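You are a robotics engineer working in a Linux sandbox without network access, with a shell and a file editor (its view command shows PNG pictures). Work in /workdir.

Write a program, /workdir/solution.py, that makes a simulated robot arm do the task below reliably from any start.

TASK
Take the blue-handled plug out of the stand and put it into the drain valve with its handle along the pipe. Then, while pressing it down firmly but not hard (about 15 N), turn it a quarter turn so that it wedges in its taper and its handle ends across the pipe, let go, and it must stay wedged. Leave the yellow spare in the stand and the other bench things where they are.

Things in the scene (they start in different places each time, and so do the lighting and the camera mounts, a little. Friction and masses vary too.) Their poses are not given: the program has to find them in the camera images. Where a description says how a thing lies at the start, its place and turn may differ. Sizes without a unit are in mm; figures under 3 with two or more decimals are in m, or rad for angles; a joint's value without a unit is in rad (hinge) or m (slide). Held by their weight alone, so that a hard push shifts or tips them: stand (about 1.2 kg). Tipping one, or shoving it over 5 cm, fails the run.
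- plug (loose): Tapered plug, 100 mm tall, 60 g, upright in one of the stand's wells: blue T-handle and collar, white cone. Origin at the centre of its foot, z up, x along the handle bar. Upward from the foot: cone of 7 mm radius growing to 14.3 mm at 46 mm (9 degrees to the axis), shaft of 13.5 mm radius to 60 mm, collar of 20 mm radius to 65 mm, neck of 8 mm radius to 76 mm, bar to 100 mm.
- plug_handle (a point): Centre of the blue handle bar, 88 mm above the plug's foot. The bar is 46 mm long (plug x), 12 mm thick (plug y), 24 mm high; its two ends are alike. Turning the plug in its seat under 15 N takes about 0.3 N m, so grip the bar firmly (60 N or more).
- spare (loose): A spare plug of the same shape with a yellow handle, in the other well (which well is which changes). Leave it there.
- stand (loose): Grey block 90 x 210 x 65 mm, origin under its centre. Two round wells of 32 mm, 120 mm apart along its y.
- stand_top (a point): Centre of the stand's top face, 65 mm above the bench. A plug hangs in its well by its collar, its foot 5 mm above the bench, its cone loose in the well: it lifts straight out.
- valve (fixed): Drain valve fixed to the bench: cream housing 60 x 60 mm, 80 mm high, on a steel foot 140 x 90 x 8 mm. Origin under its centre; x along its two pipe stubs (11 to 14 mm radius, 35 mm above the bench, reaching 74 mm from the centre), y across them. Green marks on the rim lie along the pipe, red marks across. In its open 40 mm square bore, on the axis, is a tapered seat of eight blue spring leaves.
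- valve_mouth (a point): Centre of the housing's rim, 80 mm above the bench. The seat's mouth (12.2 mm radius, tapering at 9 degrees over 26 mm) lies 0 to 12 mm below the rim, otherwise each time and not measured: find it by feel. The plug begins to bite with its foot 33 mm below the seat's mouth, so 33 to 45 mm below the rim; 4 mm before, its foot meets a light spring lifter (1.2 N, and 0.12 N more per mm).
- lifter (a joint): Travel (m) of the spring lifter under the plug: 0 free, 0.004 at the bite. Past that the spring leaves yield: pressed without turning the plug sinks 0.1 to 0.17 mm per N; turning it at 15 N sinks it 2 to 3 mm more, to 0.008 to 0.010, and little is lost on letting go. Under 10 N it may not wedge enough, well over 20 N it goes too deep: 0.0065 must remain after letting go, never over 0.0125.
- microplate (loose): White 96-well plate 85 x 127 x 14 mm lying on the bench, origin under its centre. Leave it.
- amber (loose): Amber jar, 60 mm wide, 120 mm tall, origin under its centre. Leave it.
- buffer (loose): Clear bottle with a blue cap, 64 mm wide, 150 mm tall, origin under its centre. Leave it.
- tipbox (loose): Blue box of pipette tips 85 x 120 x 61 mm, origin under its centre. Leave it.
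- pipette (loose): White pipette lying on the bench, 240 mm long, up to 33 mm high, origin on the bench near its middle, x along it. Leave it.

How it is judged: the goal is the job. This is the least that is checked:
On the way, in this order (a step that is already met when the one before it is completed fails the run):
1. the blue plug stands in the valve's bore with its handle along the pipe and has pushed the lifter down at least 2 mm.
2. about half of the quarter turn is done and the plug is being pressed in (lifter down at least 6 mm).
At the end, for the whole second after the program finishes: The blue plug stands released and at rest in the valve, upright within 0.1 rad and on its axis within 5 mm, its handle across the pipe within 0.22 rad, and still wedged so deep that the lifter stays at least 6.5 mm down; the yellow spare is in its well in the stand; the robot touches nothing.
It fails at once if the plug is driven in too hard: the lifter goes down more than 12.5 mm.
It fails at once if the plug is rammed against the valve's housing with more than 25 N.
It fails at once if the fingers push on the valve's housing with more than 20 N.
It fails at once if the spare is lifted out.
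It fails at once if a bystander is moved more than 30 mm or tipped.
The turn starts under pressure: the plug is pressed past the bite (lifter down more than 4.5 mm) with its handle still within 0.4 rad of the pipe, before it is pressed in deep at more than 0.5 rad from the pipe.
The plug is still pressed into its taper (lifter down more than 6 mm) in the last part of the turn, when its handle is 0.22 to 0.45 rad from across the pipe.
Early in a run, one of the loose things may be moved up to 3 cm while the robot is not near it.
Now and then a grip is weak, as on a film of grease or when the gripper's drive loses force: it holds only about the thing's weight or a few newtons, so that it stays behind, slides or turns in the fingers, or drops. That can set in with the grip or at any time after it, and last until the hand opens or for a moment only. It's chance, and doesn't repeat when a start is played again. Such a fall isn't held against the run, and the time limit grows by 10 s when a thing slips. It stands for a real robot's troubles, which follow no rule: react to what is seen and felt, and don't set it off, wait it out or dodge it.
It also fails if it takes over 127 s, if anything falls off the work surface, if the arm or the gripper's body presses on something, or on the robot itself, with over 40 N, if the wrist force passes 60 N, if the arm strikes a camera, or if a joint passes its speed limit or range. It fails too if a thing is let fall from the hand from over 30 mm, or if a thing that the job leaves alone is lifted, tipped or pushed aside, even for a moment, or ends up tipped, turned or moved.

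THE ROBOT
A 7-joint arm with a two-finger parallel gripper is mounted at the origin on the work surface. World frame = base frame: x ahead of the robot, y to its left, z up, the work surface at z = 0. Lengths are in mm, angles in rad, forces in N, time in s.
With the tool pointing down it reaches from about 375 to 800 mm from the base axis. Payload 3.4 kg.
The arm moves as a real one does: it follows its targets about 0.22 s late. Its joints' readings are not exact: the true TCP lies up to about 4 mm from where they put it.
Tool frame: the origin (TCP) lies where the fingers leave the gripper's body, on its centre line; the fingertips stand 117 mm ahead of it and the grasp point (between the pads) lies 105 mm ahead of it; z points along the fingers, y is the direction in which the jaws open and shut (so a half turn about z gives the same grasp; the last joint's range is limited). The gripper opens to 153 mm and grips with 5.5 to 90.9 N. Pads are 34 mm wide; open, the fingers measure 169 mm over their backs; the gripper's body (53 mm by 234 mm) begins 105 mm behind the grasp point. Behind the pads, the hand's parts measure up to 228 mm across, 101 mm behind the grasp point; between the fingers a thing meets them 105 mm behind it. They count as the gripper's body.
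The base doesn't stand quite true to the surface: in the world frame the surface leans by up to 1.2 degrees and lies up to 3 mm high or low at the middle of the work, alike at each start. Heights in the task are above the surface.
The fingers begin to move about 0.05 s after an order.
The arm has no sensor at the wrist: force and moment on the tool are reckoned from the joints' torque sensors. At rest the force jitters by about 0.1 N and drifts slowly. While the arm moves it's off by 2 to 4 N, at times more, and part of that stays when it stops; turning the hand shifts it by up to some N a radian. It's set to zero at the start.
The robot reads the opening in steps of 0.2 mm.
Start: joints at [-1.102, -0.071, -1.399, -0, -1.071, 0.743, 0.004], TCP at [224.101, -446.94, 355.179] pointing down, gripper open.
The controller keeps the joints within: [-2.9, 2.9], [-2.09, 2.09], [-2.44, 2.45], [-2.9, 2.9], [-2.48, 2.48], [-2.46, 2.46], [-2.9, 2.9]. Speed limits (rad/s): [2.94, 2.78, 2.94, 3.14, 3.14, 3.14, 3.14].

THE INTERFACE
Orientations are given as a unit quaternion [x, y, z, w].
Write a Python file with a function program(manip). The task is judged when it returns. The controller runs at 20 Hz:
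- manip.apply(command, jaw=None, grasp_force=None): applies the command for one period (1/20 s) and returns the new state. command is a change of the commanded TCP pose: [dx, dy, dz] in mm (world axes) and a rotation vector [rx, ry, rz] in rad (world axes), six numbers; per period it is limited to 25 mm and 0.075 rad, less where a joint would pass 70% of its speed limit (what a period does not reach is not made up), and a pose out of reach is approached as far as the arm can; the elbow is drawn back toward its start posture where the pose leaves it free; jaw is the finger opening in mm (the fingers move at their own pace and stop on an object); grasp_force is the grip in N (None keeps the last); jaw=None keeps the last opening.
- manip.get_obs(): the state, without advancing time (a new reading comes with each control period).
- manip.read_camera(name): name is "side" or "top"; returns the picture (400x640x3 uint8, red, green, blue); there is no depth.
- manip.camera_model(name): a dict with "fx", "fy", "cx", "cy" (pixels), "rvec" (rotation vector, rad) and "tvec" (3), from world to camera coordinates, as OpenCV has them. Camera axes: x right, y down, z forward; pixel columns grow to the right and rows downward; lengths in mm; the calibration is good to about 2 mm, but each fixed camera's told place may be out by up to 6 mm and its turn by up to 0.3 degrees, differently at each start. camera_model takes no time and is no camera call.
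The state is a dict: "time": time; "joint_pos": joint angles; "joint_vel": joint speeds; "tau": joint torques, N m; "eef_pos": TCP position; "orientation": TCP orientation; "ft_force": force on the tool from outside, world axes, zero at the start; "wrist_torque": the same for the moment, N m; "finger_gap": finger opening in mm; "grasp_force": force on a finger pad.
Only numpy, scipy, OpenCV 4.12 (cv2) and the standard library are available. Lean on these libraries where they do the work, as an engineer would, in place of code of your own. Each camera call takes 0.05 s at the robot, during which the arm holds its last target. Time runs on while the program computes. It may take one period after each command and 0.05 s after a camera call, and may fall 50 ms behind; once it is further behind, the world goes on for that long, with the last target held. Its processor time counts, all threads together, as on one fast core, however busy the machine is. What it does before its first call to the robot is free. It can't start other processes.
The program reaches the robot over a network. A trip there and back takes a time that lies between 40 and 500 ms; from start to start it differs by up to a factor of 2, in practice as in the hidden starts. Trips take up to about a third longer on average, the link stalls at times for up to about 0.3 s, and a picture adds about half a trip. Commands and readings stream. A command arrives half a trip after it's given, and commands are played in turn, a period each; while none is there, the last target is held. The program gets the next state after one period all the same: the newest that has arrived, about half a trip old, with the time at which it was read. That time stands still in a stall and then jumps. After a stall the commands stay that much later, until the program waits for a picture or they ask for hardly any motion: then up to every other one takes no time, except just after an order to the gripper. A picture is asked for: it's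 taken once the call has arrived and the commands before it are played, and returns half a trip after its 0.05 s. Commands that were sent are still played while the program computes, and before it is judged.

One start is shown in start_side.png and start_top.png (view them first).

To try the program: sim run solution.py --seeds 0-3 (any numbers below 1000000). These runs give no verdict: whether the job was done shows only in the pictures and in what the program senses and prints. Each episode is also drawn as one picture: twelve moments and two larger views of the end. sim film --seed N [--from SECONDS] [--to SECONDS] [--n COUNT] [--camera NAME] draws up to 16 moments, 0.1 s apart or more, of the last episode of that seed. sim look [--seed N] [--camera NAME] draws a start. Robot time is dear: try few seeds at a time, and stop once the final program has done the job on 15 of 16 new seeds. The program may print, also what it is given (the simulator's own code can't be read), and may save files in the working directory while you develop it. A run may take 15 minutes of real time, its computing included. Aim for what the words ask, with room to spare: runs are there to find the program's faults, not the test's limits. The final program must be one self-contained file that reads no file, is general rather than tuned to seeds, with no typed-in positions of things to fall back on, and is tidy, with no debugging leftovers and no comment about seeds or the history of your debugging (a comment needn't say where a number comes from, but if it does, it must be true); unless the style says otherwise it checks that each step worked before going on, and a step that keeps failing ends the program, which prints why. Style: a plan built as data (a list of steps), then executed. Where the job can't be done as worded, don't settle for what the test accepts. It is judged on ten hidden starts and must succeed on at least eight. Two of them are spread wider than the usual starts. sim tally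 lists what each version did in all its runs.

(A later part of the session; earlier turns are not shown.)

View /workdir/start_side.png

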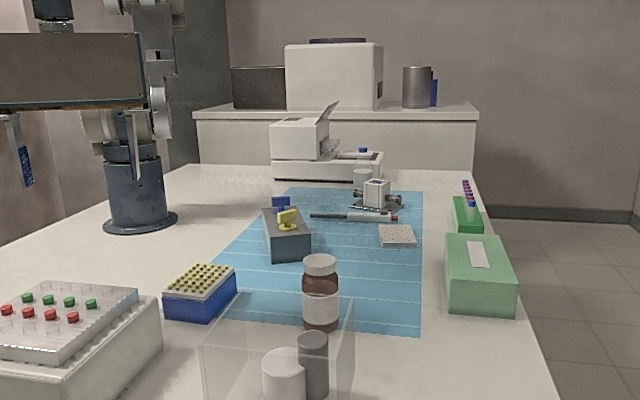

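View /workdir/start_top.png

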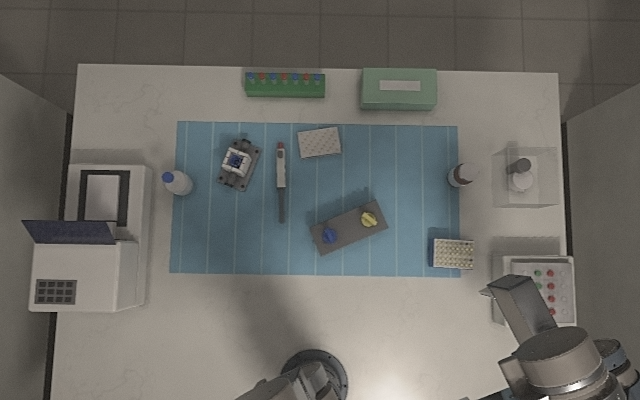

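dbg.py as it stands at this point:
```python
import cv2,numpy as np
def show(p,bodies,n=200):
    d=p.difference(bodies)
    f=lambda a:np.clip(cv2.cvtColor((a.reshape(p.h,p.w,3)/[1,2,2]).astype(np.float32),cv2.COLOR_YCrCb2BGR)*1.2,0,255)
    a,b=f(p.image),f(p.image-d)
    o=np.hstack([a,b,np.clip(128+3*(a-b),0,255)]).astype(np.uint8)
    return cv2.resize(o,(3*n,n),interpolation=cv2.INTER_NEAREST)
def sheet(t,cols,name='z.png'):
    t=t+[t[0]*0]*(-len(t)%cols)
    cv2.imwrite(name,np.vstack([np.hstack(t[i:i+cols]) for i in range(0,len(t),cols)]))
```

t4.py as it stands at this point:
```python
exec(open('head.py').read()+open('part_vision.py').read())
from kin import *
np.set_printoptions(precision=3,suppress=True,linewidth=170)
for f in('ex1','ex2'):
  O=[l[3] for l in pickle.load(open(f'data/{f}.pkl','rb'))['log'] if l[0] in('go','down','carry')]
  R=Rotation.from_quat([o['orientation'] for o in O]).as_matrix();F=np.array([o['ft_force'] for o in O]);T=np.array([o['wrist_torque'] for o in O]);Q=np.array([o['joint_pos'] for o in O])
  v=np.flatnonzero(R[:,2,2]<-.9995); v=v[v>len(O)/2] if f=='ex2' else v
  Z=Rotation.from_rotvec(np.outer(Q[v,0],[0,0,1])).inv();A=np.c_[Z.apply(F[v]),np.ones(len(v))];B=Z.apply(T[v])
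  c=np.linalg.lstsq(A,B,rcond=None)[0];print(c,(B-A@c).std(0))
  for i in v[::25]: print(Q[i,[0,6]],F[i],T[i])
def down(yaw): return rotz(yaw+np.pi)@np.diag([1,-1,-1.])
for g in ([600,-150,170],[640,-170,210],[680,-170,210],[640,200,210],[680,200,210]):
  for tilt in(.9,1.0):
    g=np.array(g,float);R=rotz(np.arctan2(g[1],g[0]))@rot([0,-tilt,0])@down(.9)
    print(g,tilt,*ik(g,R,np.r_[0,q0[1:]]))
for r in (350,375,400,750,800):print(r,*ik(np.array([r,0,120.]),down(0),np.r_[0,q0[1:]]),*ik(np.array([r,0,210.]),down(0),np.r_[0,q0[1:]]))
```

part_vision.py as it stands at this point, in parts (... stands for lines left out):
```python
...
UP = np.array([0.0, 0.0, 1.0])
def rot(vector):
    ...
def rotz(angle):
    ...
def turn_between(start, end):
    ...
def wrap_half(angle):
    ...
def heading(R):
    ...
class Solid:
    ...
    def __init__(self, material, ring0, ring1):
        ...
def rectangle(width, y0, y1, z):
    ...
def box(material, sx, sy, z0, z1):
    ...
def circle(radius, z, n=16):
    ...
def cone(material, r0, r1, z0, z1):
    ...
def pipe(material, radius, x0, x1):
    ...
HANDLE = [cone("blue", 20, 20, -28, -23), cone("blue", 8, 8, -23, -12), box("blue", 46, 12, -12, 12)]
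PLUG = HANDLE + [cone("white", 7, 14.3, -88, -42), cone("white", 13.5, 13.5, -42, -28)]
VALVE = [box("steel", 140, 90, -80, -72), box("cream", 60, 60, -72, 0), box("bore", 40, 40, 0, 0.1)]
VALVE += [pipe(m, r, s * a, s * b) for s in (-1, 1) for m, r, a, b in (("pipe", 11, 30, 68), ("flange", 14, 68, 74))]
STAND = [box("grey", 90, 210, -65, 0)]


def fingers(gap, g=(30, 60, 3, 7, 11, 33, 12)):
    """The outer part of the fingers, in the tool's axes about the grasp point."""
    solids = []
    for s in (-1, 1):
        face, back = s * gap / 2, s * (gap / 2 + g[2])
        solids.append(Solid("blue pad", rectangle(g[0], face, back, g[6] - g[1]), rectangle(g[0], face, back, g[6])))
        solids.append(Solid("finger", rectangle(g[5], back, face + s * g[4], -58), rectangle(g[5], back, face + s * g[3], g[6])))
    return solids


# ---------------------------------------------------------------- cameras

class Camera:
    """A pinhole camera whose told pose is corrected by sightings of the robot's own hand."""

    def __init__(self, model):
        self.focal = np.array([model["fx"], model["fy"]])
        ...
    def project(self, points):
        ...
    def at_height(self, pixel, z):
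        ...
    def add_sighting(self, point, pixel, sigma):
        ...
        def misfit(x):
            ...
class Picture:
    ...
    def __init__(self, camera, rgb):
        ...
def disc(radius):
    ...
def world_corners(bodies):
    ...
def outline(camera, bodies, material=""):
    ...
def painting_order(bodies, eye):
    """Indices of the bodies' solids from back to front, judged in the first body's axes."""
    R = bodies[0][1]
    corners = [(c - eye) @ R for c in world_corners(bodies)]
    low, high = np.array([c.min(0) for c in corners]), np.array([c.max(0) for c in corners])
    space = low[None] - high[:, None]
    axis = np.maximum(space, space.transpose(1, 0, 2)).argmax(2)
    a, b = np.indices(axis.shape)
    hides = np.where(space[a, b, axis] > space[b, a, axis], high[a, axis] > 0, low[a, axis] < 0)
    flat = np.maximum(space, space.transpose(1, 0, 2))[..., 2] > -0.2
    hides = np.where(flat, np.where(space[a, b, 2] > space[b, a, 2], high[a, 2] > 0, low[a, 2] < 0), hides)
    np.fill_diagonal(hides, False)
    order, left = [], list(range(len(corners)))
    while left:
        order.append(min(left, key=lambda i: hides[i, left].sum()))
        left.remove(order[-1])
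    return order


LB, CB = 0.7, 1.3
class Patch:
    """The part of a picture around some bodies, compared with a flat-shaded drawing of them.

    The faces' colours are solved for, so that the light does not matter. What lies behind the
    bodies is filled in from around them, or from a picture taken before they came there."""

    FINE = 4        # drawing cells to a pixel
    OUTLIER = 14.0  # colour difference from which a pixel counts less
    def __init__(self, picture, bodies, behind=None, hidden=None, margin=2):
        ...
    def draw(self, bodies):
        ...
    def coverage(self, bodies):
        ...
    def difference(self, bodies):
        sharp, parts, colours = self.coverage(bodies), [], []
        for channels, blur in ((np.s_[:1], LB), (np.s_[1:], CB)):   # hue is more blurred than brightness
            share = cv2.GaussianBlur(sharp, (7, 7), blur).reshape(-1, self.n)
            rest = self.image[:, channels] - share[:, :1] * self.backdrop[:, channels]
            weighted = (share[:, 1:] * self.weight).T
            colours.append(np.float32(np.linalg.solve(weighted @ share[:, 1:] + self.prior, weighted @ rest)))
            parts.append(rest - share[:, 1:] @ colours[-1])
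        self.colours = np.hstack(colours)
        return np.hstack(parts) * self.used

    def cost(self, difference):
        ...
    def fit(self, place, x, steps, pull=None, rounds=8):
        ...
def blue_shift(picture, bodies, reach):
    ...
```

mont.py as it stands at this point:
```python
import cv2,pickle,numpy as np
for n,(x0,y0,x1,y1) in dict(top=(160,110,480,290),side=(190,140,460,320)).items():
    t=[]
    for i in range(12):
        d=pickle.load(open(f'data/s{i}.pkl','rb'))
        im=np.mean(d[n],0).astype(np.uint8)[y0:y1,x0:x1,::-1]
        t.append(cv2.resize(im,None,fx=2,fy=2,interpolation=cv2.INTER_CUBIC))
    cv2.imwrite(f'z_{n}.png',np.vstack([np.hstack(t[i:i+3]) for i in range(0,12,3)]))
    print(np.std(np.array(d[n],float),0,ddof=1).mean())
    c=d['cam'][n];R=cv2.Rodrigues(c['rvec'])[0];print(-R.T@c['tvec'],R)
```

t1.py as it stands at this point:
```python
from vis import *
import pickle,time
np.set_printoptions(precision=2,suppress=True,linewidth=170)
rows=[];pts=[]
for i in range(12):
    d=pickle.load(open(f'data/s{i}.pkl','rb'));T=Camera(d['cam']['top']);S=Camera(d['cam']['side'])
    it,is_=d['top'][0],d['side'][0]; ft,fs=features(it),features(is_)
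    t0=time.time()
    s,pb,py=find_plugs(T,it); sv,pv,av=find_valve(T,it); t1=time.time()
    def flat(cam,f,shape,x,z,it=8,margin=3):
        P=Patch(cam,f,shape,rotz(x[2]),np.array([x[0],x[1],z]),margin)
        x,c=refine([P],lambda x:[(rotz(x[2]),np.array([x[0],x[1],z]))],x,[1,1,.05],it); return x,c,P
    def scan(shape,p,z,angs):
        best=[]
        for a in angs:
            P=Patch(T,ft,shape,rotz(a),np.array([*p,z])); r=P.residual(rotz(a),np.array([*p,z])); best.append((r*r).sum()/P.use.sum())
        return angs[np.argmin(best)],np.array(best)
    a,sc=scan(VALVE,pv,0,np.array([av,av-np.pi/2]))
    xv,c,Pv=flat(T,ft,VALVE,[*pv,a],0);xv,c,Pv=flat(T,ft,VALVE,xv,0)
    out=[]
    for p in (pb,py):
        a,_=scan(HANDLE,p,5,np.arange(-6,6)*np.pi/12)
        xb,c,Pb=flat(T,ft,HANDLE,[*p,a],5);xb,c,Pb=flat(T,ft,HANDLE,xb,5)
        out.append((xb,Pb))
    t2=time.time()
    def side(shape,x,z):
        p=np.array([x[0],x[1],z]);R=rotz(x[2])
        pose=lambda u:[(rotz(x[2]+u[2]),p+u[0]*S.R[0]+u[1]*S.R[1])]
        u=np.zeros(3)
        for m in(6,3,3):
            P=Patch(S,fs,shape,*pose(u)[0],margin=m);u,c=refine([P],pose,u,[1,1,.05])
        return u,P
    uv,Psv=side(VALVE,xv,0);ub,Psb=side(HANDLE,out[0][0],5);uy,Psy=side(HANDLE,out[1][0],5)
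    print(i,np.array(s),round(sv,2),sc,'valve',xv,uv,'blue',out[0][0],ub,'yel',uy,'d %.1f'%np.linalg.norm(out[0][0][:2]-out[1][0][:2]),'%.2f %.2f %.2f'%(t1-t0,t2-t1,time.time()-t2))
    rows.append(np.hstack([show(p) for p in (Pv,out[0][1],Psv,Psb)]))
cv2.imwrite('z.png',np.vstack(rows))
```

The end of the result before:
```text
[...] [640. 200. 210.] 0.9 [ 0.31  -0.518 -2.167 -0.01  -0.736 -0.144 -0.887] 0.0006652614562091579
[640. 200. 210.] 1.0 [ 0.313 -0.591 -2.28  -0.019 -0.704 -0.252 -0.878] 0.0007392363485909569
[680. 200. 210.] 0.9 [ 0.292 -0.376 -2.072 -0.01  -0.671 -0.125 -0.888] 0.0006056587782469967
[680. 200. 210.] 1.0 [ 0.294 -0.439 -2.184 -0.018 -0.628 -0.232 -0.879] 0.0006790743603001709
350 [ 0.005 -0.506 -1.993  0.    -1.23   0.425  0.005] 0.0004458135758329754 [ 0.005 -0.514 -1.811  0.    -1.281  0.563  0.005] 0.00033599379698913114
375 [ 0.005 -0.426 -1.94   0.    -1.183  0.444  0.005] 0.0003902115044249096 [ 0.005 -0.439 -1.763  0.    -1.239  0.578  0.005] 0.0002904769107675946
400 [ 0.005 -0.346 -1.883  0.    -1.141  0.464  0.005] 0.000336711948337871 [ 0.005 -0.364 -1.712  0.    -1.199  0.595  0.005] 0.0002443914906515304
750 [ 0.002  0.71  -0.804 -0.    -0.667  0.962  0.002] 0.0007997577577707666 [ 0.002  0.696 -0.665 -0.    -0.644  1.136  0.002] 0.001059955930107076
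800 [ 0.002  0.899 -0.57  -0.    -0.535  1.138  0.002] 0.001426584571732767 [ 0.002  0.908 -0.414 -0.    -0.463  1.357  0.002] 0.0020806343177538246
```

```bash
cd /workdir; python3 - <<'E'
s=open('part_vision.py').read()
a=s.index('def fingers(');b=s.index('# ---------------------------------------------------------------- cameras')
s=s[:a]+'''def fingers(gap):
    """The outer part of the fingers, in hand axes about the grasp point."""
    solids = []
    for s in (-1, 1):
        face, back = s * gap / 2, s * (gap / 2 + 3)
        solids.append(Solid("blue pad", rectangle(29.5, face, back, -12), rectangle(29.5, face, back, 48)))
        solids.append(Solid("finger", rectangle(32.5, back, face + s * 8, -12),
                            rectangle(32.5, back, face + s * 11.5, 58)))
    return solids


'''+s[b:]
s=s.replace('LB, CB = 0.7, 1.3\n','').replace('(np.s_[:1], LB), (np.s_[1:], CB)','(np.s_[:1], 0.7), (np.s_[1:], 1.3)')
s=s.replace('''    axis = np.maximum(space, space.transpose(1, 0, 2)).argmax(2)
    a, b = np.indices(axis.shape)
    hides = np.where(space[a, b, axis] > space[b, a, axis], high[a, axis] > 0, low[a, axis] < 0)
    flat = np.maximum(space, space.transpose(1, 0, 2))[..., 2] > -0.2
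    hides = np.where(flat, np.where(space[a, b, 2] > space[b, a, 2], high[a, 2] > 0, low[a, 2] < 0), hides)
    np.fill_diagonal(hides, False)
''','''    apart = np.maximum(space, space.transpose(1, 0, 2))
    axis = np.where(apart[..., 2] > -0.2, 2, apart.argmax(2))
    a, b = np.indices(axis.shape)
    hides = np.where(space[a, b, axis] > space[b, a, axis], high[a, axis] > 0, low[a, axis] < 0) & (a != b)
''')
s+='''

def sight(picture, shape, R, p, reach=0, behind=None, hidden=None):
    """The pixel at which the origin of a shape, expected at p, shows. With a reach (pixels) it
    is first searched for by its blue parts."""
    camera = picture.camera
    if reach:
        shift, score = blue_shift(picture, [(shape, R, p)], reach)
        if score < 0.5:
            raise StepFailed("nothing blue of the expected shape shows there")
        p = p + shift
    for _ in range(2):
        def place(x, p=p):
            return [(shape, R, p + x @ camera.R[:2])]
        p = p + Patch(picture, place(np.zeros(2)), behind, hidden).fit(place, [0, 0], [1, 1]) @ camera.R[:2]
    return camera.project(p)


def fit_upright(picture, shape, p, yaw):
    """Place and yaw of an upright shape at a known height, from above."""
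    def place(x):
        return [(shape, rotz(x[2]), np.array([x[0], x[1], p[2]]))]
    x = [p[0], p[1], yaw]
    for _ in range(2):
        x = Patch(picture, place(x)).fit(place, x, [1, 1, 0.06])
    return place(x)[0][2], x[2]


def triangulate(views, guess):
    """The point seen at the (camera, pixel) views, its height held loosely to the guess's."""
    def misfit(p):
        return np.concatenate([(camera.project(p) - pixel) / 0.4 for camera, pixel in views] + [(p[2:] - guess[2]) / 4])
    return least_squares(misfit, guess).x


# ---------------------------------------------------------------- searches in the top picture

CELL = 2.5
GRID = np.dstack(np.meshgrid(np.arange(250, 880, CELL), np.arange(-520, 520, CELL)))


def plan_view(camera, image, z):
    """The image resampled on GRID, as it would be if everything stood at height z."""
    pixels = camera.project(np.dstack([GRID, np.full(GRID.shape[:2], z)]))
    return cv2.remap(image, np.float32(pixels), None, cv2.INTER_LINEAR, borderMode=cv2.BORDER_REPLICATE)


def offsets(reach):
    steps = np.arange(-round(reach / CELL), round(reach / CELL) + 1) * CELL
    return np.dstack(np.meshgrid(steps, steps))


def spots(view, radius, ring):
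    """How much a disc stands out from the ring (inner, outer radius) around it."""
    r = np.linalg.norm(offsets(ring[1]), axis=2)
    inner, outer = r <= radius, (r >= ring[0]) & (r <= ring[1])
    return cv2.filter2D(view, -1, inner / inner.sum() - outer / outer.sum())


def peak(scores):
    best = np.unravel_index(scores.argmax(), scores.shape)
    return scores[best], GRID[best]


def distance_from(p):
    return np.linalg.norm(GRID - p[:2], axis=2)


def fit_handle(picture, p):
    """Place and yaw of a plug's handle that stands about at p."""
    yaws = np.arange(12) * np.pi / 12
    patch = Patch(picture, [(HANDLE, np.eye(3), p)], margin=3)
    patches = [Patch(picture, [(HANDLE, rotz(yaw), p)], margin=3) for yaw in yaws]
    costs = [patch.cost(patch.difference([(HANDLE, rotz(yaw), p)])) for patch, yaw in zip(patches, yaws)]
    return fit_upright(picture, HANDLE, p, yaws[np.argmin(costs)])


def find_plugs(picture, z):
    """The blue and the yellow handle, a well's spacing apart, each as (place, yaw)."""
    blue, yellow = (spots(plan_view(picture.camera, image, z - 20), 16, (28, 40))
                    for image in (picture.blue, picture.yellow))
    spacing = np.uint8(np.abs(np.linalg.norm(offsets(125), axis=2) - WELL_SPACING) < 4)
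    score, near = peak(np.minimum(blue, cv2.dilate(yellow, spacing)))
    if score < 0.12:
        raise StepFailed("the two plugs do not show in the stand")
    _, plug = peak(blue * (distance_from(near) < 20))
    _, spare = peak(yellow * (np.abs(distance_from(plug) - WELL_SPACING) < 10))
    return [fit_handle(picture, np.append(xy, z)) for xy in (plug, spare)]


def find_valve(picture, z):
    """Centre of the rim (a bright square frame around a blue seat) and the pipe's yaw."""
    camera = picture.camera
    grey = plan_view(camera, picture.colour[..., 0], z)
    seat = spots(plan_view(camera, picture.blue, z), 14, (22, 30)) > 0.08
    cells, found = offsets(35), []
    padded = np.pad(grey, len(cells) // 2, "edge")
    for yaw in np.arange(8) * np.pi / 16:
        r = np.abs(cells @ rotz(yaw)[:2, :2]).max(2)
        frame = np.clip((r - 20) / CELL + 0.5, 0, 1) - 0.6 * np.clip((r - 30) / CELL + 0.5, 0, 1)
        found.append((*peak(seat * cv2.matchTemplate(padded, np.float32(frame), cv2.TM_CCOEFF_NORMED)), yaw))
    score, xy, yaw = max(found, key=lambda f: f[0])
    if score < 0.55:
        raise StepFailed("the valve does not show")
    p = np.append(xy, z)

    def foot_edges(yaw):
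        t = np.linspace(-1, 1, 21)[:, None]
        corners = VALVE[0].corners[4:] @ rotz(yaw).T + p
        points = np.vstack([(a + b + t * (b - a)) / 2 for a, b in zip(corners, np.roll(corners, 1, 0))])
        return np.median(cv2.remap(edges, np.float32(camera.project(points))[None], None, cv2.INTER_LINEAR))

    edges = cv2.morphologyEx(picture.colour, cv2.MORPH_GRADIENT, disc(2))[..., 1:].sum(2)
    return fit_upright(picture, VALVE, p, max(yaw, yaw + np.pi / 2, key=foot_edges))
'''
s=s.replace("    patch = Patch(picture, [(HANDLE, np.eye(3), p)], margin=3)\n","")
open('part_vision.py','w').write(s)
open('head.py','a').write('WELL_SPACING=120\n')
E
cat > t5.py <<'E'
exec(open('head.py').read()+open('part_vision.py').read().replace("    return fit_upright(picture, VALVE, p, max","    print(round(score,2),foot_edges(yaw),foot_edges(yaw+np.pi/2))\n    return fit_upright(picture, VALVE, p, max"))
from dbg import *
import pickle,time
np.set_printoptions(precision=2,suppress=True,linewidth=170)
t=[]
for i in range(12):
    d=pickle.load(open(f'data/s{i}.pkl','rb'));T=Camera(d['cam']['top']);S=Camera(d['cam']['side'])
    for k in (0,1):
        t0=time.time();it,s=Picture(T,d['top'][k]),Picture(S,d['side'][k])
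        (b,yb),(y,yy)=find_plugs(it,93);t1=time.time();v,yv=find_valve(it,80);t2=time.time()
        B,Y=(HANDLE,rotz(yb),b),(HANDLE,rotz(yy),y)
        hid=cv2.dilate(outline(S,[Y]),disc(1)) if y[1]<b[1] else None
        pb=sight(s,*B,reach=8,hidden=hid);dp=pb-S.project(b)
        sh=dp*np.linalg.norm(b-S.eye)/S.focal@S.R[:2]
        st=(STAND,rotz(np.arctan2(*(b-y)[1::-1])+np.pi/2),(b+y)/2-28*UP)
        hid=cv2.dilate(outline(S,[(a,r,p+sh) for a,r,p in (B,Y,st)]),disc(2))
        pv=sight(s,VALVE,rotz(yv),v+sh,hidden=hid)
        print(i,b,'%.2f'%wrap_half(yb),'%.1f'%np.linalg.norm(b-y),v,'%.2f'%wrap_half(yv),dp,pv-S.project(v),'%.2f %.2f %.2f'%(t1-t0,t2-t1,time.time()-t2))
    v2=v+(pv-S.project(v))*((v-S.eye)@S.R[2])/S.focal@S.R[:2]
    for pic,bd,h in((it,[(VALVE,rotz(yv),v)],None),(it,[B],None),(s,[(VALVE,rotz(yv),v2)],hid)): t.append(show(Patch(pic,bd,hidden=h),bd,160))
sheet(t,3)
E
OMP_NUM_THREADS=1 python3 t5.py
```

View /workdir/z.png

```text
0.87 4.3056026 32.055943
0 [ 593.48 -247.7    93.  ] -0.67 120.8 [419.48 239.48  80.  ] -0.59 [-1.86  0.38] [-2.11 -1.39] 0.54 0.37 0.46
0.87 4.4243574 32.261337
0 [ 593.1  -247.05   93.  ] -0.69 120.3 [419.37 239.48  80.  ] -0.59 [-1.63  0.62] [-2.6   0.35] 0.51 0.34 0.27
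0.87 28.688602 7.0942535
1 [521.83 -87.06  93.  ] -0.24 118.9 [573.21 306.35  80.  ] 0.54 [2.42 2.56] [1.79 1.23] 0.44 0.40 0.24
0.88 28.394114 7.9529886
1 [521.94 -87.12  93.  ] -0.23 119.0 [573.19 306.32  80.  ] 0.54 [2.62 2.58] [1.8  1.26] 0.46 0.41 0.24
0.86 4.1446843 25.378572
2 [482.02 -99.88  93.  ] -0.12 121.6 [529.03 176.4   80.  ] -0.50 [-0.96 -0.06] [-1.83 -0.63] 0.44 0.54 0.25
0.86 4.300006 25.679008
2 [481.79 -99.79  93.  ] -0.11 121.3 [528.99 176.4   80.  ] -0.50 [-0.91 -0.04] [-1.83 -0.64] 0.50 0.47 0.30
0.88 26.936756 4.9814787
3 [ 646.03 -148.58   93.  ] 0.39 117.1 [462.07 228.31  80.  ] 0.10 [0.24 1.06] [1.45 1.16] 0.55 0.31 0.34
0.88 27.43734 4.6799355
3 [ 646.15 -148.43   93.  ] 0.38 117.4 [462.1  228.36  80.  ] 0.10 [0.15 1.11] [1.42 1.11] 0.50 0.30 0.31
0.9 4.024194 23.532127
4 [ 528.89 -244.96   93.  ] -0.44 118.7 [460.12  90.18  80.  ] -0.41 [1.39 1.02] [ 0.13 -0.55] 0.45 0.34 0.30
0.9 4.1368494 23.562313
4 [ 528.85 -244.83   93.  ] -0.44 118.5 [460.17  90.16  80.  ] -0.40 [1.2  1.04] [ 0.11 -0.56] 0.51 0.45 0.28
0.9 27.674767 4.6497955
5 [511.14 -65.51  93.  ] 0.09 118.0 [410.91 201.05  80.  ] -0.01 [-0.12 -1.09] [-1.02 -1.76] 0.50 0.37 0.31
0.9 27.617512 4.845971
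5 [511.37 -65.36  93.  ] 0.10 118.0 [410.9  201.02  80.  ] -0.01 [-0.45 -1.18] [-0.99 -1.76] 0.49 0.32 0.28
0.85 5.4482613 26.796482
6 [ 636.69 -323.04   93.  ] 0.50 120.8 [605.68 228.64  80.  ] -0.16 [ 0.73 -0.26] [ 1.98 -0.95] 0.51 0.41 0.30
0.85 5.2110596 27.13023
6 [ 636.34 -322.99   93.  ] 0.48 120.6 [605.64 228.56  80.  ] -0.15 [ 0.97 -0.03] [ 1.99 -0.93] 0.54 0.44 0.30
0.9 4.9073243 28.793846
7 [552.49 -98.07  93.  ] 0.45 118.9 [481.24  77.02  80.  ] -0.38 [-1.34 -0.95] [-0.84 -0.96] 0.55 0.39 0.26
0.9 5.070752 28.625965
7 [552.75 -97.9   93.  ] 0.47 119.0 [481.27  76.97  80.  ] -0.38 [-1.6  -0.95] [-0.89 -0.98] 0.52 0.46 0.33
0.87 24.776146 4.9262104
8 [ 530.97 -111.78   93.  ] -0.44 120.1 [400.15 178.86  80.  ] 0.34 [0.14 0.74] [-0.13 -0.15] 0.46 0.40 0.20
0.86 24.797747 5.422267
8 [ 531.13 -111.89   93.  ] -0.45 120.1 [400.14 178.94  80.  ] 0.33 [0.06 0.67] [-0.11 -0.11] 0.54 0.52 0.20
0.87 26.68715 5.769017
9 [561.49 -95.46  93.  ] -0.60 117.7 [603.37 228.19  80.  ] 0.31 [-4.53 -0.32] [-4.45 -1.19] 0.48 0.42 0.26
0.87 26.04279 5.4031425
9 [561.64 -95.44  93.  ] -0.58 117.7 [603.41 228.19  80.  ] 0.31 [-4.79 -0.26] [-4.45 -1.19] 0.42 0.39 0.23
0.89 23.161552 5.6528835
10 [443.77 -16.98  93.  ] 0.59 118.9 [578.49  75.63  80.  ] -0.08 [-0.43 -3.42] [ 0.15 -2.98] 0.48 0.40 0.26
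0.89 23.238762 5.6259375
10 [443.85 -17.08  93.  ] 0.59 118.5 [578.45  75.62  80.  ] -0.08 [-0.51 -3.4 ] [ 0.18 -2.99] 0.46 0.41 0.27
0.86 4.493705 25.125984
11 [ 457.23 -206.43   93.  ] -0.06 119.6 [394.61 271.14  80.  ] -0.57 [ 3.28 -1.52] [ 1.75 -2.5 ] 0.54 0.40 0.27
0.86 4.454625 25.458752
11 [ 457.29 -206.26   93.  ] -0.05 119.9 [394.7  271.23  80.  ] -0.57 [ 3.25 -1.53] [ 1.72 -2.41] 0.45 0.39 0.29
```

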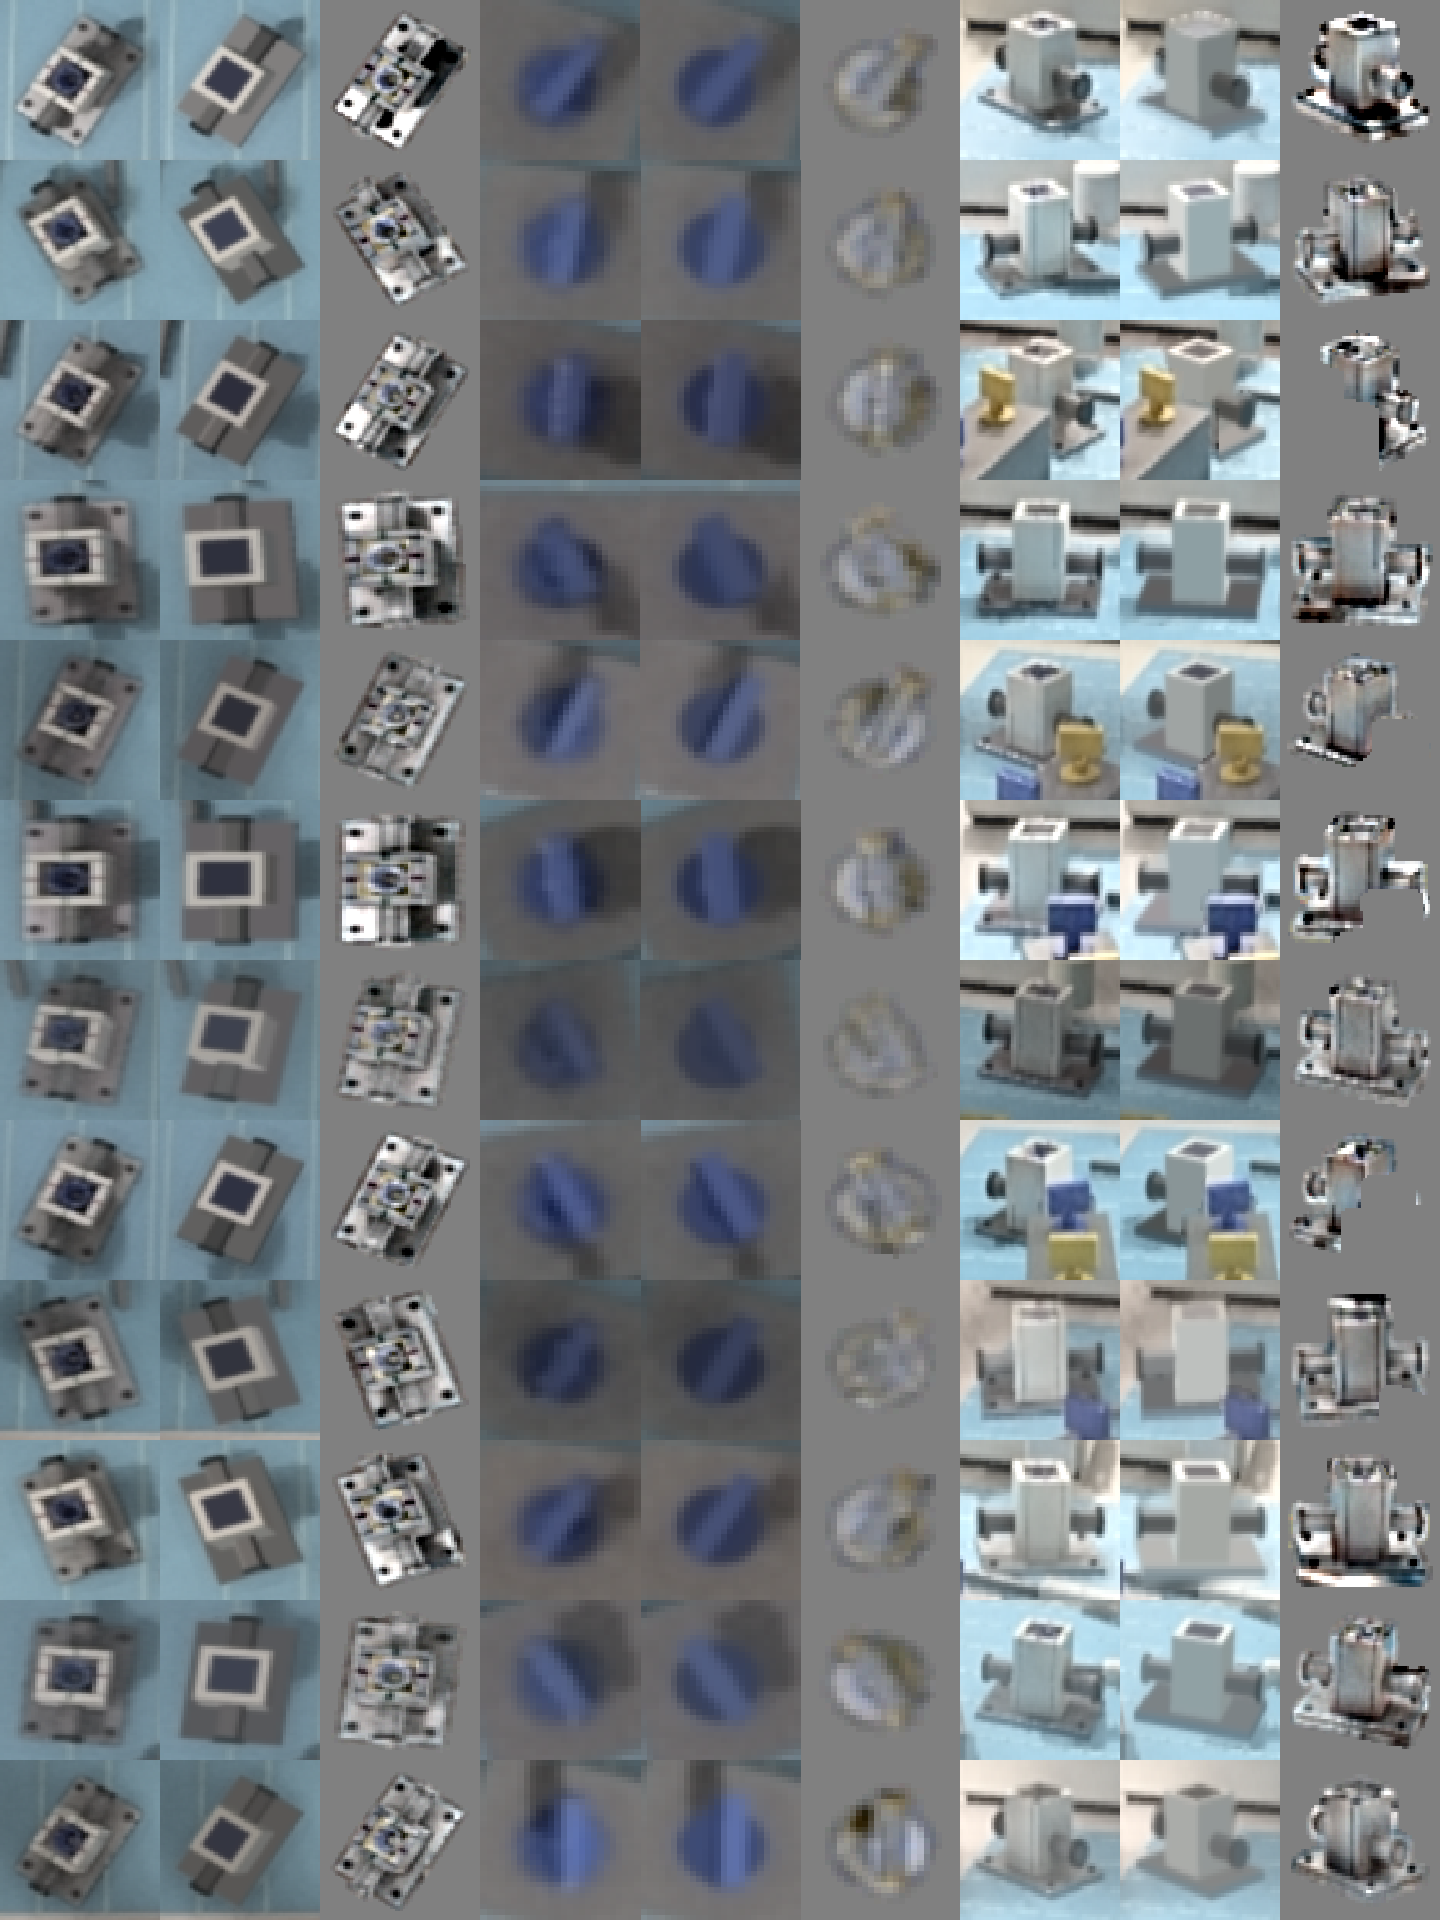

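```bash
cd /workdir; cat > head.py <<'E'
"""Takes the blue plug from the stand, seats it in the drain valve and wedges it with a quarter turn.

Both cameras are first corrected against the robot's own fingers, so that what they measure is in
the arm's coordinates. Poses come from fitting drawings of the known shapes to the pictures; the
seat is found by feel. The job is the list PLAN at the end of this file.

Lengths are in mm, angles in rad, forces in N. "Hand axes" are the tool's axes turned so that z
points from the fingertips to the wrist: they equal the plug's axes when it is held squarely.
"""
from collections import Counter, deque, namedtuple

import cv2
import numpy as np
from scipy.optimize import least_squares
from scipy.spatial.transform import Rotation

cv2.setNumThreads(1)

PERIOD = 0.05
PICTURE_SIZE = (400, 640)
TCP_TO_GRASP = 105.0

BAR_HEIGHT = 88.0           # centre of the bar above the plug's foot
BAR_THICKNESS = 12.0
BAR_IN_STAND = 93.0         # centre of the bar above the bench
WELL_SPACING = 120.0
RIM_HEIGHT = 80.0
BITE_DEPTHS = (33.0, 45.0)  # of the plug's foot below the rim

GRIP_FORCE = 80.0
GRIP_RISE = 3.5             # grasp point above the bar's centre: the fingertips clear the wider neck
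PRESS_FORCE = 15.0


class StepFailed(Exception):
    """A step's check found that it did not work."""


E
cat > part_arm.py <<'E'


# ---------------------------------------------------------------- the arm

HAND_AXES = np.diag([-1.0, 1.0, -1.0])


class Arm:
    """Keeps the commanded pose (p, R) of the grasp point and hand axes, and the newest readings."""

    def __init__(self, manip):
        self.manip = manip
        self.state = manip.get_obs()
        self.R, self.p = self.pose()
        self.forces = deque([self.state["ft_force"]], maxlen=4)
        self.zero = np.zeros(3)
        self.stale = 0

    def pose(self):
        R = Rotation.from_quat(self.state["orientation"]).as_matrix() @ HAND_AXES
        return R, self.state["eef_pos"] - TCP_TO_GRASP * R[:, 2]

    @property
    def time(self):
        return self.state["time"]

    @property
    def gap(self):
        return self.state["finger_gap"]

    @property
    def force(self):
        return np.mean(self.forces, 0) - self.zero

    @property
    def stalled(self):
        return self.stale >= 2

    def tare(self):
        self.zero = np.mean(self.forces, 0)

    def send(self, R, p, jaw=None, grip=None):
        shift = p - self.p + TCP_TO_GRASP * (R[:, 2] - self.R[:, 2])
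        before = self.time
        self.state = self.manip.apply(np.r_[shift, turn_between(self.R, R)], jaw=jaw, grasp_force=grip)
        self.R, self.p = R, np.array(p, float)
        self.stale = self.stale + 1 if self.time == before else 0
        self.forces.append(self.state["ft_force"])

    def hold(self, seconds=PERIOD, jaw=None, grip=None):
        for _ in range(round(seconds / PERIOD)):
            self.send(self.R, self.p, jaw, grip)

    def wait_for(self, condition, seconds):
        for _ in range(round(seconds / PERIOD)):
            if condition():
                return True
            self.hold()
        return condition()

    def move(self, R, p, speed=280.0, jaw=None, watch=None):
        """A smooth straight move at the given mean speed; watch() may raise to stop it."""
        R0, p0 = self.R, self.p
        turn = turn_between(R0, R)
        distance = np.linalg.norm(p - p0)
        seconds = max(distance / speed, np.sqrt(distance / 250), np.linalg.norm(turn) / 0.85, 0.2)
        for t in np.linspace(0, 1, round(seconds / PERIOD) + 1)[1:]:
            s = t * t * (3 - 2 * t)
            self.send(rot(s * turn) @ R0, p0 + s * (p - p0), jaw)
            if watch:
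                watch()

    def arrived(self):
        R, p = self.pose()
        return np.linalg.norm(p - self.p) < 1.0 and np.linalg.norm(turn_between(R, self.R)) < 0.01

    def settle(self):
        """Waits until the readings show the arm at its target, making up what it did not reach."""
        for _ in range(2):
            if self.wait_for(self.arrived, 2.5):
                return
            target = self.R, self.p
            self.R, self.p = self.pose()
            self.move(*target, speed=60)
        raise StepFailed("the arm does not reach its target")

    def photograph(self, name, camera):
        rgb = self.manip.read_camera(name)
        self.state = self.manip.get_obs()
        return Picture(camera, rgb)
E
cat > part_job.py <<'E'


# ---------------------------------------------------------------- the job

def show_pose(xy):
    """A pose in which the hand leans forward and both cameras see a finger pad."""
    return rotz(np.arctan2(xy[1], xy[0])) @ rot([0, -0.95, 0]) @ rotz(0.9), np.append(xy, 210.0)


def natural_yaw(yaw, p):
    """Of the two equal yaws of a bar at p, the one that keeps the last joint nearer its middle."""
    bearing = np.arctan2(p[1], p[0])
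    return bearing + wrap_half(yaw - bearing)


class Job:
    """What is known about the scene, and the steps that act on it."""

    def __init__(self, manip):
        self.arm = Arm(manip)
        self.cameras = {name: Camera(manip.camera_model(name)) for name in ("top", "side")}
        self.top, self.side = self.cameras["top"], self.cameras["side"]
        self.empty = {}                         # pictures without the arm over the work
        self.plug = self.plug_yaw = None        # centre of the bar while the plug stands free
        self.spare = self.spare_yaw = None
        self.valve = self.pipe_yaw = None       # centre of the rim
        self.valve_views = []
        self.in_hand = np.zeros(3)              # the bar's centre in hand axes
        self.tilt = 0.0                         # of the plug about the jaws' axis

    # ---- seeing

    def photograph(self, name):
        return self.arm.photograph(name, self.cameras[name])

    def sight_hand(self, name, picture, sigma, reach=0):
        R, p = self.arm.pose()
        pixel = sight(picture, fingers(self.arm.gap), R, p, reach, self.empty[name])
        self.cameras[name].add_sighting(p, pixel, sigma)

    def occluders(self, p, *bodies):
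        """Mask of those of the bodies that stand between the side camera and p."""
        eye = self.side.eye
        nearer = [body for body in bodies if np.linalg.norm(body[2] - eye) < np.linalg.norm(p - eye)]
        return cv2.dilate(outline(self.side, nearer), disc(2))

    def spare_body(self):
        return HANDLE, rotz(self.spare_yaw), self.spare

    def stand_body(self):
        along = self.plug - self.spare
        return STAND, rotz(np.arctan2(along[0], -along[1])), (self.plug + self.spare) / 2 - 28 * UP

    def sight_plug(self, picture, reach):
        hidden = self.occluders(self.plug, self.spare_body())
        return sight(picture, HANDLE, rotz(self.plug_yaw), self.plug, reach, hidden=hidden)

    def measure_grip(self):
        """Finds in the side picture how the plug sits between the fingers."""
        self.arm.settle()
        picture = self.photograph("side")
        self.check_held()
        (R, p), hand = self.arm.pose(), fingers(self.arm.gap)

        def place(x):
            origin = p + x[:2] @ self.side.R[:2]
            return [(hand, R, origin), (PLUG, R @ rot([0, x[4], 0]), origin + R @ [x[2], 0, x[3]])]

        starts = [np.array([0, 0, self.in_hand[0], z, 0]) for z in -GRIP_RISE - np.arange(0, 20, 3)]
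        x = max(starts, key=lambda x: blue_shift(picture, place(x), 1)[1])
        for _ in range(2):
            patch = Patch(picture, place(x), self.empty["side"])
            x = patch.fit(place, x, [1, 1, 1, 1, 0.02], pull=[1, 1, 0.3, 0.3, 1])
        self.in_hand, self.tilt = np.array([x[2], 0, x[3]]), x[4]
        note("grip", x, patch.misfit, show=(patch, place(x)))
        self.side.add_sighting(p, self.side.project(place(x)[0][2]), 0.3)

    # ---- moving the held plug

    def check_held(self):
        if abs(self.arm.gap - BAR_THICKNESS) > 2:
            raise StepFailed(f"the plug is not held: the fingers are {self.arm.gap:.1f} mm apart")

    def hand_for(self, centre, yaw):
        """The hand's pose that holds the plug upright with its bar there."""
        R = rotz(yaw) @ rot([0, -self.tilt, 0])
        return R, centre - R @ self.in_hand

    def held_centre(self):
        return self.arm.p + self.arm.R @ self.in_hand

    def foot_depth(self):
        """How far below the rim the readings put the plug's foot."""
        R, p = self.arm.pose()
        return self.valve[2] - (p + R @ self.in_hand)[2] + BAR_HEIGHT

    def comply(self, down_speed, yaw):
        """One period of moving the plug down its axis while it gives way to sideways force."""
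        arm = self.arm
        self.check_held()
        sideways = arm.force[:2]
        load = np.linalg.norm(sideways)
        give = sideways / max(load, 1e-6) * np.clip(0.06 * (load - 1.5), 0, 1.2)
        velocity = np.zeros(3) if arm.stalled else np.append(give, -down_speed)
        arm.send(*self.hand_for(self.held_centre() + velocity * PERIOD, yaw))

    # ---- the steps

    def survey(self):
        self.empty = {name: self.photograph(name) for name in self.cameras}
        (self.plug, self.plug_yaw), (self.spare, self.spare_yaw) = find_plugs(self.empty["top"], BAR_IN_STAND)
        self.valve, self.pipe_yaw = find_valve(self.empty["top"], RIM_HEIGHT)
        self.pipe_yaw = natural_yaw(self.pipe_yaw, self.valve)
        self.first_pixels = [self.top.project(p) for p in (self.plug, self.spare, self.valve)]

    def calibrate(self, y):
        def clearance(xy):
            pixel = self.top.project(show_pose(xy)[1])
            return min(40, np.linalg.norm(self.first_pixels - pixel, axis=1).min())

        self.arm.move(*show_pose(max(([x, y] for x in (640, 680, 720)), key=clearance)), jaw=90)
        self.arm.hold(0.5)
        self.latest = {name: self.photograph(name) for name in self.cameras}
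        self.arm.settle()
        for name, picture in self.latest.items():
            self.sight_hand(name, picture, 0.4, reach=9)

    def locate_valve(self):
        plug, spare, valve = self.first_pixels
        self.plug, self.spare = self.top.at_height(plug, BAR_IN_STAND), self.top.at_height(spare, BAR_IN_STAND)
        guess = self.top.at_height(valve, RIM_HEIGHT)
        hidden = self.occluders(guess, self.stand_body(), self.spare_body(), (HANDLE, rotz(self.plug_yaw), self.plug))
        rows = [sight(self.empty["side"], VALVE, rotz(self.pipe_yaw), self.top.at_height(valve, RIM_HEIGHT + dz),
                      hidden=hidden) for dz in (-1, 2, 5)]
        self.valve_views = [(self.top, valve), (self.side, np.median(rows, 0))]
        self.valve = triangulate(self.valve_views, guess)
        note("valve", self.valve, self.pipe_yaw, rows, [c.project(self.valve) - p for c, p in self.valve_views])

    def locate_plug(self):
        (self.plug, self.plug_yaw), (self.spare, self.spare_yaw) = find_plugs(self.latest["top"], BAR_IN_STAND)
        self.plug_pixel = self.top.project(self.plug)
        views = [(self.top, self.plug_pixel), (self.side, self.sight_plug(self.latest["side"], 3))]
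        self.plug = triangulate(views, self.plug)
        self.plug_yaw = natural_yaw(self.plug_yaw, self.plug)
        note("plug", self.plug, self.plug_yaw, [c.project(self.plug) - p for c, p in views])

    def approach(self):
        arm = self.arm
        arm.move(rotz(self.plug_yaw), self.plug + 55 * UP, jaw=50)
        arm.hold(0.5)
        picture = self.photograph("side")
        arm.settle()
        self.sight_hand("side", picture, 0.2)
        views = [(self.top, self.plug_pixel), (self.side, self.sight_plug(picture, 3))]
        self.plug = triangulate(views, self.plug)
        note("plug2", self.plug, [c.project(self.plug) - p for c, p in views])

    def grasp(self):
        arm = self.arm
        arm.move(rotz(self.plug_yaw), self.plug + GRIP_RISE * UP, speed=50)
        arm.settle()
        arm.tare()
        for jaw in np.arange(30, 0, -2.0):
            arm.hold(jaw=jaw, grip=8)
        arm.hold(0.2, jaw=0, grip=GRIP_FORCE)
        arm.wait_for(lambda: arm.state["grasp_force"] > 0.8 * GRIP_FORCE, 2.0)
        arm.hold(0.2)
        note("grasp", arm.gap, arm.force)
        self.check_held()
        self.in_hand, self.tilt = -GRIP_RISE * UP, 0.0

    def lift(self):
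        self.arm.move(self.arm.R, self.arm.p + 112 * UP, speed=80, watch=self.check_held)
        self.measure_grip()

    def carry(self):
        above = np.append(self.valve[:2], self.held_centre()[2])
        self.arm.move(*self.hand_for(above, self.pipe_yaw), speed=200, watch=self.check_held)
        self.arm.move(*self.hand_for(self.valve + (BAR_HEIGHT + 18) * UP, self.pipe_yaw), watch=self.check_held)
        self.measure_grip()
        self.valve = triangulate(self.valve_views, self.valve)
        note("valve2", self.valve, [c.project(self.valve) - p for c, p in self.valve_views])

    def insert(self):
        arm = self.arm
        arm.move(*self.hand_for(self.valve + (BAR_HEIGHT + 8) * UP, self.pipe_yaw), speed=30)
        while self.foot_depth() < -5:
            self.comply(4, self.pipe_yaw)
            arm.tare()
        while True:
            self.comply(4 if self.valve[2] + BAR_HEIGHT - self.held_centre()[2] < 30 else 2, self.pipe_yaw) if self.foot_depth() < -4 else None
            if self.foot_depth() >= -4:
                break
        while arm.force[2] < 4:
            depth = self.valve[2] + BAR_HEIGHT - self.held_centre()[2]
            if depth > BITE_DEPTHS[1] + 8:
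                raise StepFailed("the plug meets no seat")
            speed = 4.0 if depth < BITE_DEPTHS[0] - 4 else 2.0
            self.comply(speed / (1 + (np.linalg.norm(arm.force[:2]) / 5) ** 2), self.pipe_yaw)
        note("contact", self.foot_depth(), arm.force)

    def press(self):
        arm = self.arm
        arm.hold(0.6)
        steady = 0
        for _ in range(200):
            error = PRESS_FORCE - arm.force[2]
            self.comply(np.clip(0.09 * error, -2, 1.2), self.pipe_yaw)
            steady = steady + 1 if abs(error) < 1.5 else 0
            if steady > 8:
                break
        note("pressed", self.foot_depth(), arm.force)

    def turn(self):
        arm = self.arm
        goal = natural_yaw(self.pipe_yaw + np.pi / 2, self.valve)
        floor = self.held_centre()[2] - 3.8
        for t in np.linspace(0, 1, 140):
            error = PRESS_FORCE - arm.force[2]
            speed = np.clip(0.16 * error, -2, 1.5)
            if self.held_centre()[2] < floor:
                speed = min(speed, 0)
            self.comply(speed, self.pipe_yaw + (goal - self.pipe_yaw) * t * t * (3 - 2 * t))
        arm.hold(1.0)
        self.plug_yaw = goal
        R, p = arm.pose()
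        self.plug = p + R @ self.in_hand
        note("turned", self.foot_depth(), arm.force)

    def release(self):
        arm = self.arm
        for jaw in np.arange(12, 44, 2.0):
            arm.hold(jaw=jaw)
        if not arm.wait_for(lambda: arm.gap > 35, 2.0):
            raise StepFailed("the fingers do not open")
        note("released", arm.force)
        arm.move(arm.R, arm.p + 80 * UP, speed=100)

    def inspect(self):
        arm = self.arm
        bearing = np.arctan2(self.valve[1], self.valve[0]) - 0.65
        arm.move(rotz(bearing), rotz(bearing) @ [480, 0, 260])
        arm.hold(0.3)
        top, side = self.photograph("top"), self.photograph("side")
        p, yaw = fit_handle(top, self.plug)
        seen = triangulate([(self.top, self.top.project(p)), (self.side, self.sight_plug(side, 3))], self.plug)
        note("inspect", seen - self.plug, seen - self.valve, wrap_half(yaw - self.pipe_yaw - np.pi / 2))


def program(manip):
    job = Job(manip)
    for step in (job.survey, lambda: job.calibrate(-170), lambda: job.calibrate(220), job.locate_valve, job.locate_plug, job.approach,
                 job.grasp, job.lift, job.carry, job.insert, job.press, job.turn, job.release, job.inspect):
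        note("STEP", step.__name__)
        step()
E
cat > devtail.py <<'E'


# ---- development wrapper
import pickle as _pk, traceback as _tb
np.set_printoptions(precision=2, suppress=True, linewidth=200)
_LOG = dict(log=[], shots=[], notes=[], tiles=[])
exec(open('/workdir/dbg.py').read().replace('def show', 'def _show'))
class _M:
    def __init__(s, m): s.m = m; s.t = 0
    def apply(s, c, jaw=None, grasp_force=None):
        o = s.m.apply(c, jaw=jaw, grasp_force=grasp_force); s.t = o['time']; _LOG['log'].append((np.array(c), jaw, grasp_force, o)); return o
    def get_obs(s): return s.m.get_obs()
    def camera_model(s, n): c = s.m.camera_model(n); _LOG.setdefault('cam', {})[n] = c; return c
    def read_camera(s, n):
        im = s.m.read_camera(n); _LOG['shots'].append((n, im, s.m.get_obs(), len(_LOG['log']))); return im
def note(*a, show=None):
    _LOG['notes'].append((len(_LOG['log']), a))
    if show: _LOG['tiles'].append(_show(*show))
    if a[0] != 'STEP': print('%.1f' % _MM.t, *[np.array(x) if isinstance(x, (list, float, np.floating)) else x for x in a] and [str(np.round(np.array(x, float), 2)).replace('\n', '') if not isinstance(x, str) else x for x in a])
_program = program
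def program(manip):
    global _MM
    _MM = _M(manip)
    try: _program(_MM)
    except Exception: print(_tb.format_exc()[-700:])
    finally:
        name = '/workdir/data/r_%d.pkl' % int(abs(_LOG['cam']['top']['tvec'][0]) * 1000); _pk.dump(_LOG, open(name, 'wb')); print(name)
E
python3 - <<'E'
s=open('part_job.py').read()
a=s.index("        while True:\n            self.comply(4 if");b=s.index("        while arm.force[2] < 4")
s=s[:a]+s[b:]
s=s.replace("while self.foot_depth() < -5:","while self.foot_depth() < -4:")
open('part_job.py','w').write(s)
E
cat > mk.sh <<'E'
cat head.py part_vision.py part_arm.py part_job.py devtail.py > dev.py
E
sh mk.sh; sim run dev.py --seeds 0-1
```

```text
seed 0: ran (61.78 s, 0.98 s of it while the program computed)
  peaks (forces smoothed over 0.04 s; joint_speed as a share of its limit): {'wrist_N': 15.3, 'joint_speed': 0.27}
  printed:
    7.9 valve [411.89 239.28  80.25] -0.59 [[299.51 180.38] [299.38 180.38] [299.37 180.35]] [[ 0.04  0.13] [ 0.15 -0.01]]
    7.9 plug [ 588.19 -247.16   89.23] -0.68 [[ 0.03 -0.03] [-0.01 -0.07]]
    12.6 plug2 [ 588.22 -247.2    88.6 ] [[ 0.01 -0.  ] [-0.   -0.01]]
    16.7 grasp 11.78 [ 0.35  0.16 -1.2 ]
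    18.9 grip [-0.51  0.33 -1.4  -2.85  0.  ] 0.32
    23.5 grip [ 1.78 -0.94 -0.6  -2.06  0.02] 0.3
    23.5 valve2 [411.53 239.28  79.61] [[ 0.08  0.27] [ 0.31 -0.05]]
    37.8 contact 32.88 [-4.64 -1.18  4.33]
    47.0 pressed 38.31 [-4.48 -1.88 13.85]
    55.0 turned 40.97 [-4.24 -7.51 14.9 ]
    56.2 released [-1.89 -5.01 -1.19]
    58.6 inspect [1.63 0.86 0.32] [ 0.34 -0.94 47.35] -0.01
    /workdir/data/r_16075.pkl
seed 1: ran (57.93 s, 1.23 s of it while the program computed)
  peaks (forces smoothed over 0.04 s; joint_speed as a share of its limit): {'wrist_N': 13.79, 'joint_speed': 0.5}
  printed:
    7.7 valve [576.32 299.56  79.12] 0.54 [[355.03 178.22] [355.04 178.21] [355.04 178.17]] [[ 0.   -0.01] [-0.01 -0.03]]
    7.7 plug [526.78 -94.6   90.37] -0.24 [[-0.03 -0.18] [-0.15 -0.04]]
    12.0 plug2 [525.94 -94.81  89.98] [[ 0.04  0.13] [ 0.11 -0.03]]
    15.9 grasp 11.78 [-0.02 -0.28 -1.31]
    18.1 grip [-0.42  1.7   1.05 -1.23  0.04] 0.36
    22.0 grip [ 1.6   0.02 -2.36 -1.62  0.  ] 0.32
    22.0 valve2 [575.52 299.37  79.29] [[ 0.05  0.26] [ 0.28 -0.06]]
    32.6 contact 25.27 [-4.67 -3.98  4.02]
    43.2 pressed 33.45 [-4.32 -3.58 10.58]
    51.2 turned 36.33 [-3.06 -3.27 15.72]
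    52.4 released [ 0.5  -3.92  0.5 ]
    54.9 inspect [ 1.58 -2.84 -1.73] [-0.02 -3.13 49.94] -0.12
    /workdir/data/r_6275.pkl
seed 0 drawn, picture: /workdir/pics/film_16_0.png
seed 1 drawn, picture: /workdir/pics/film_16_1.png
2 run
```

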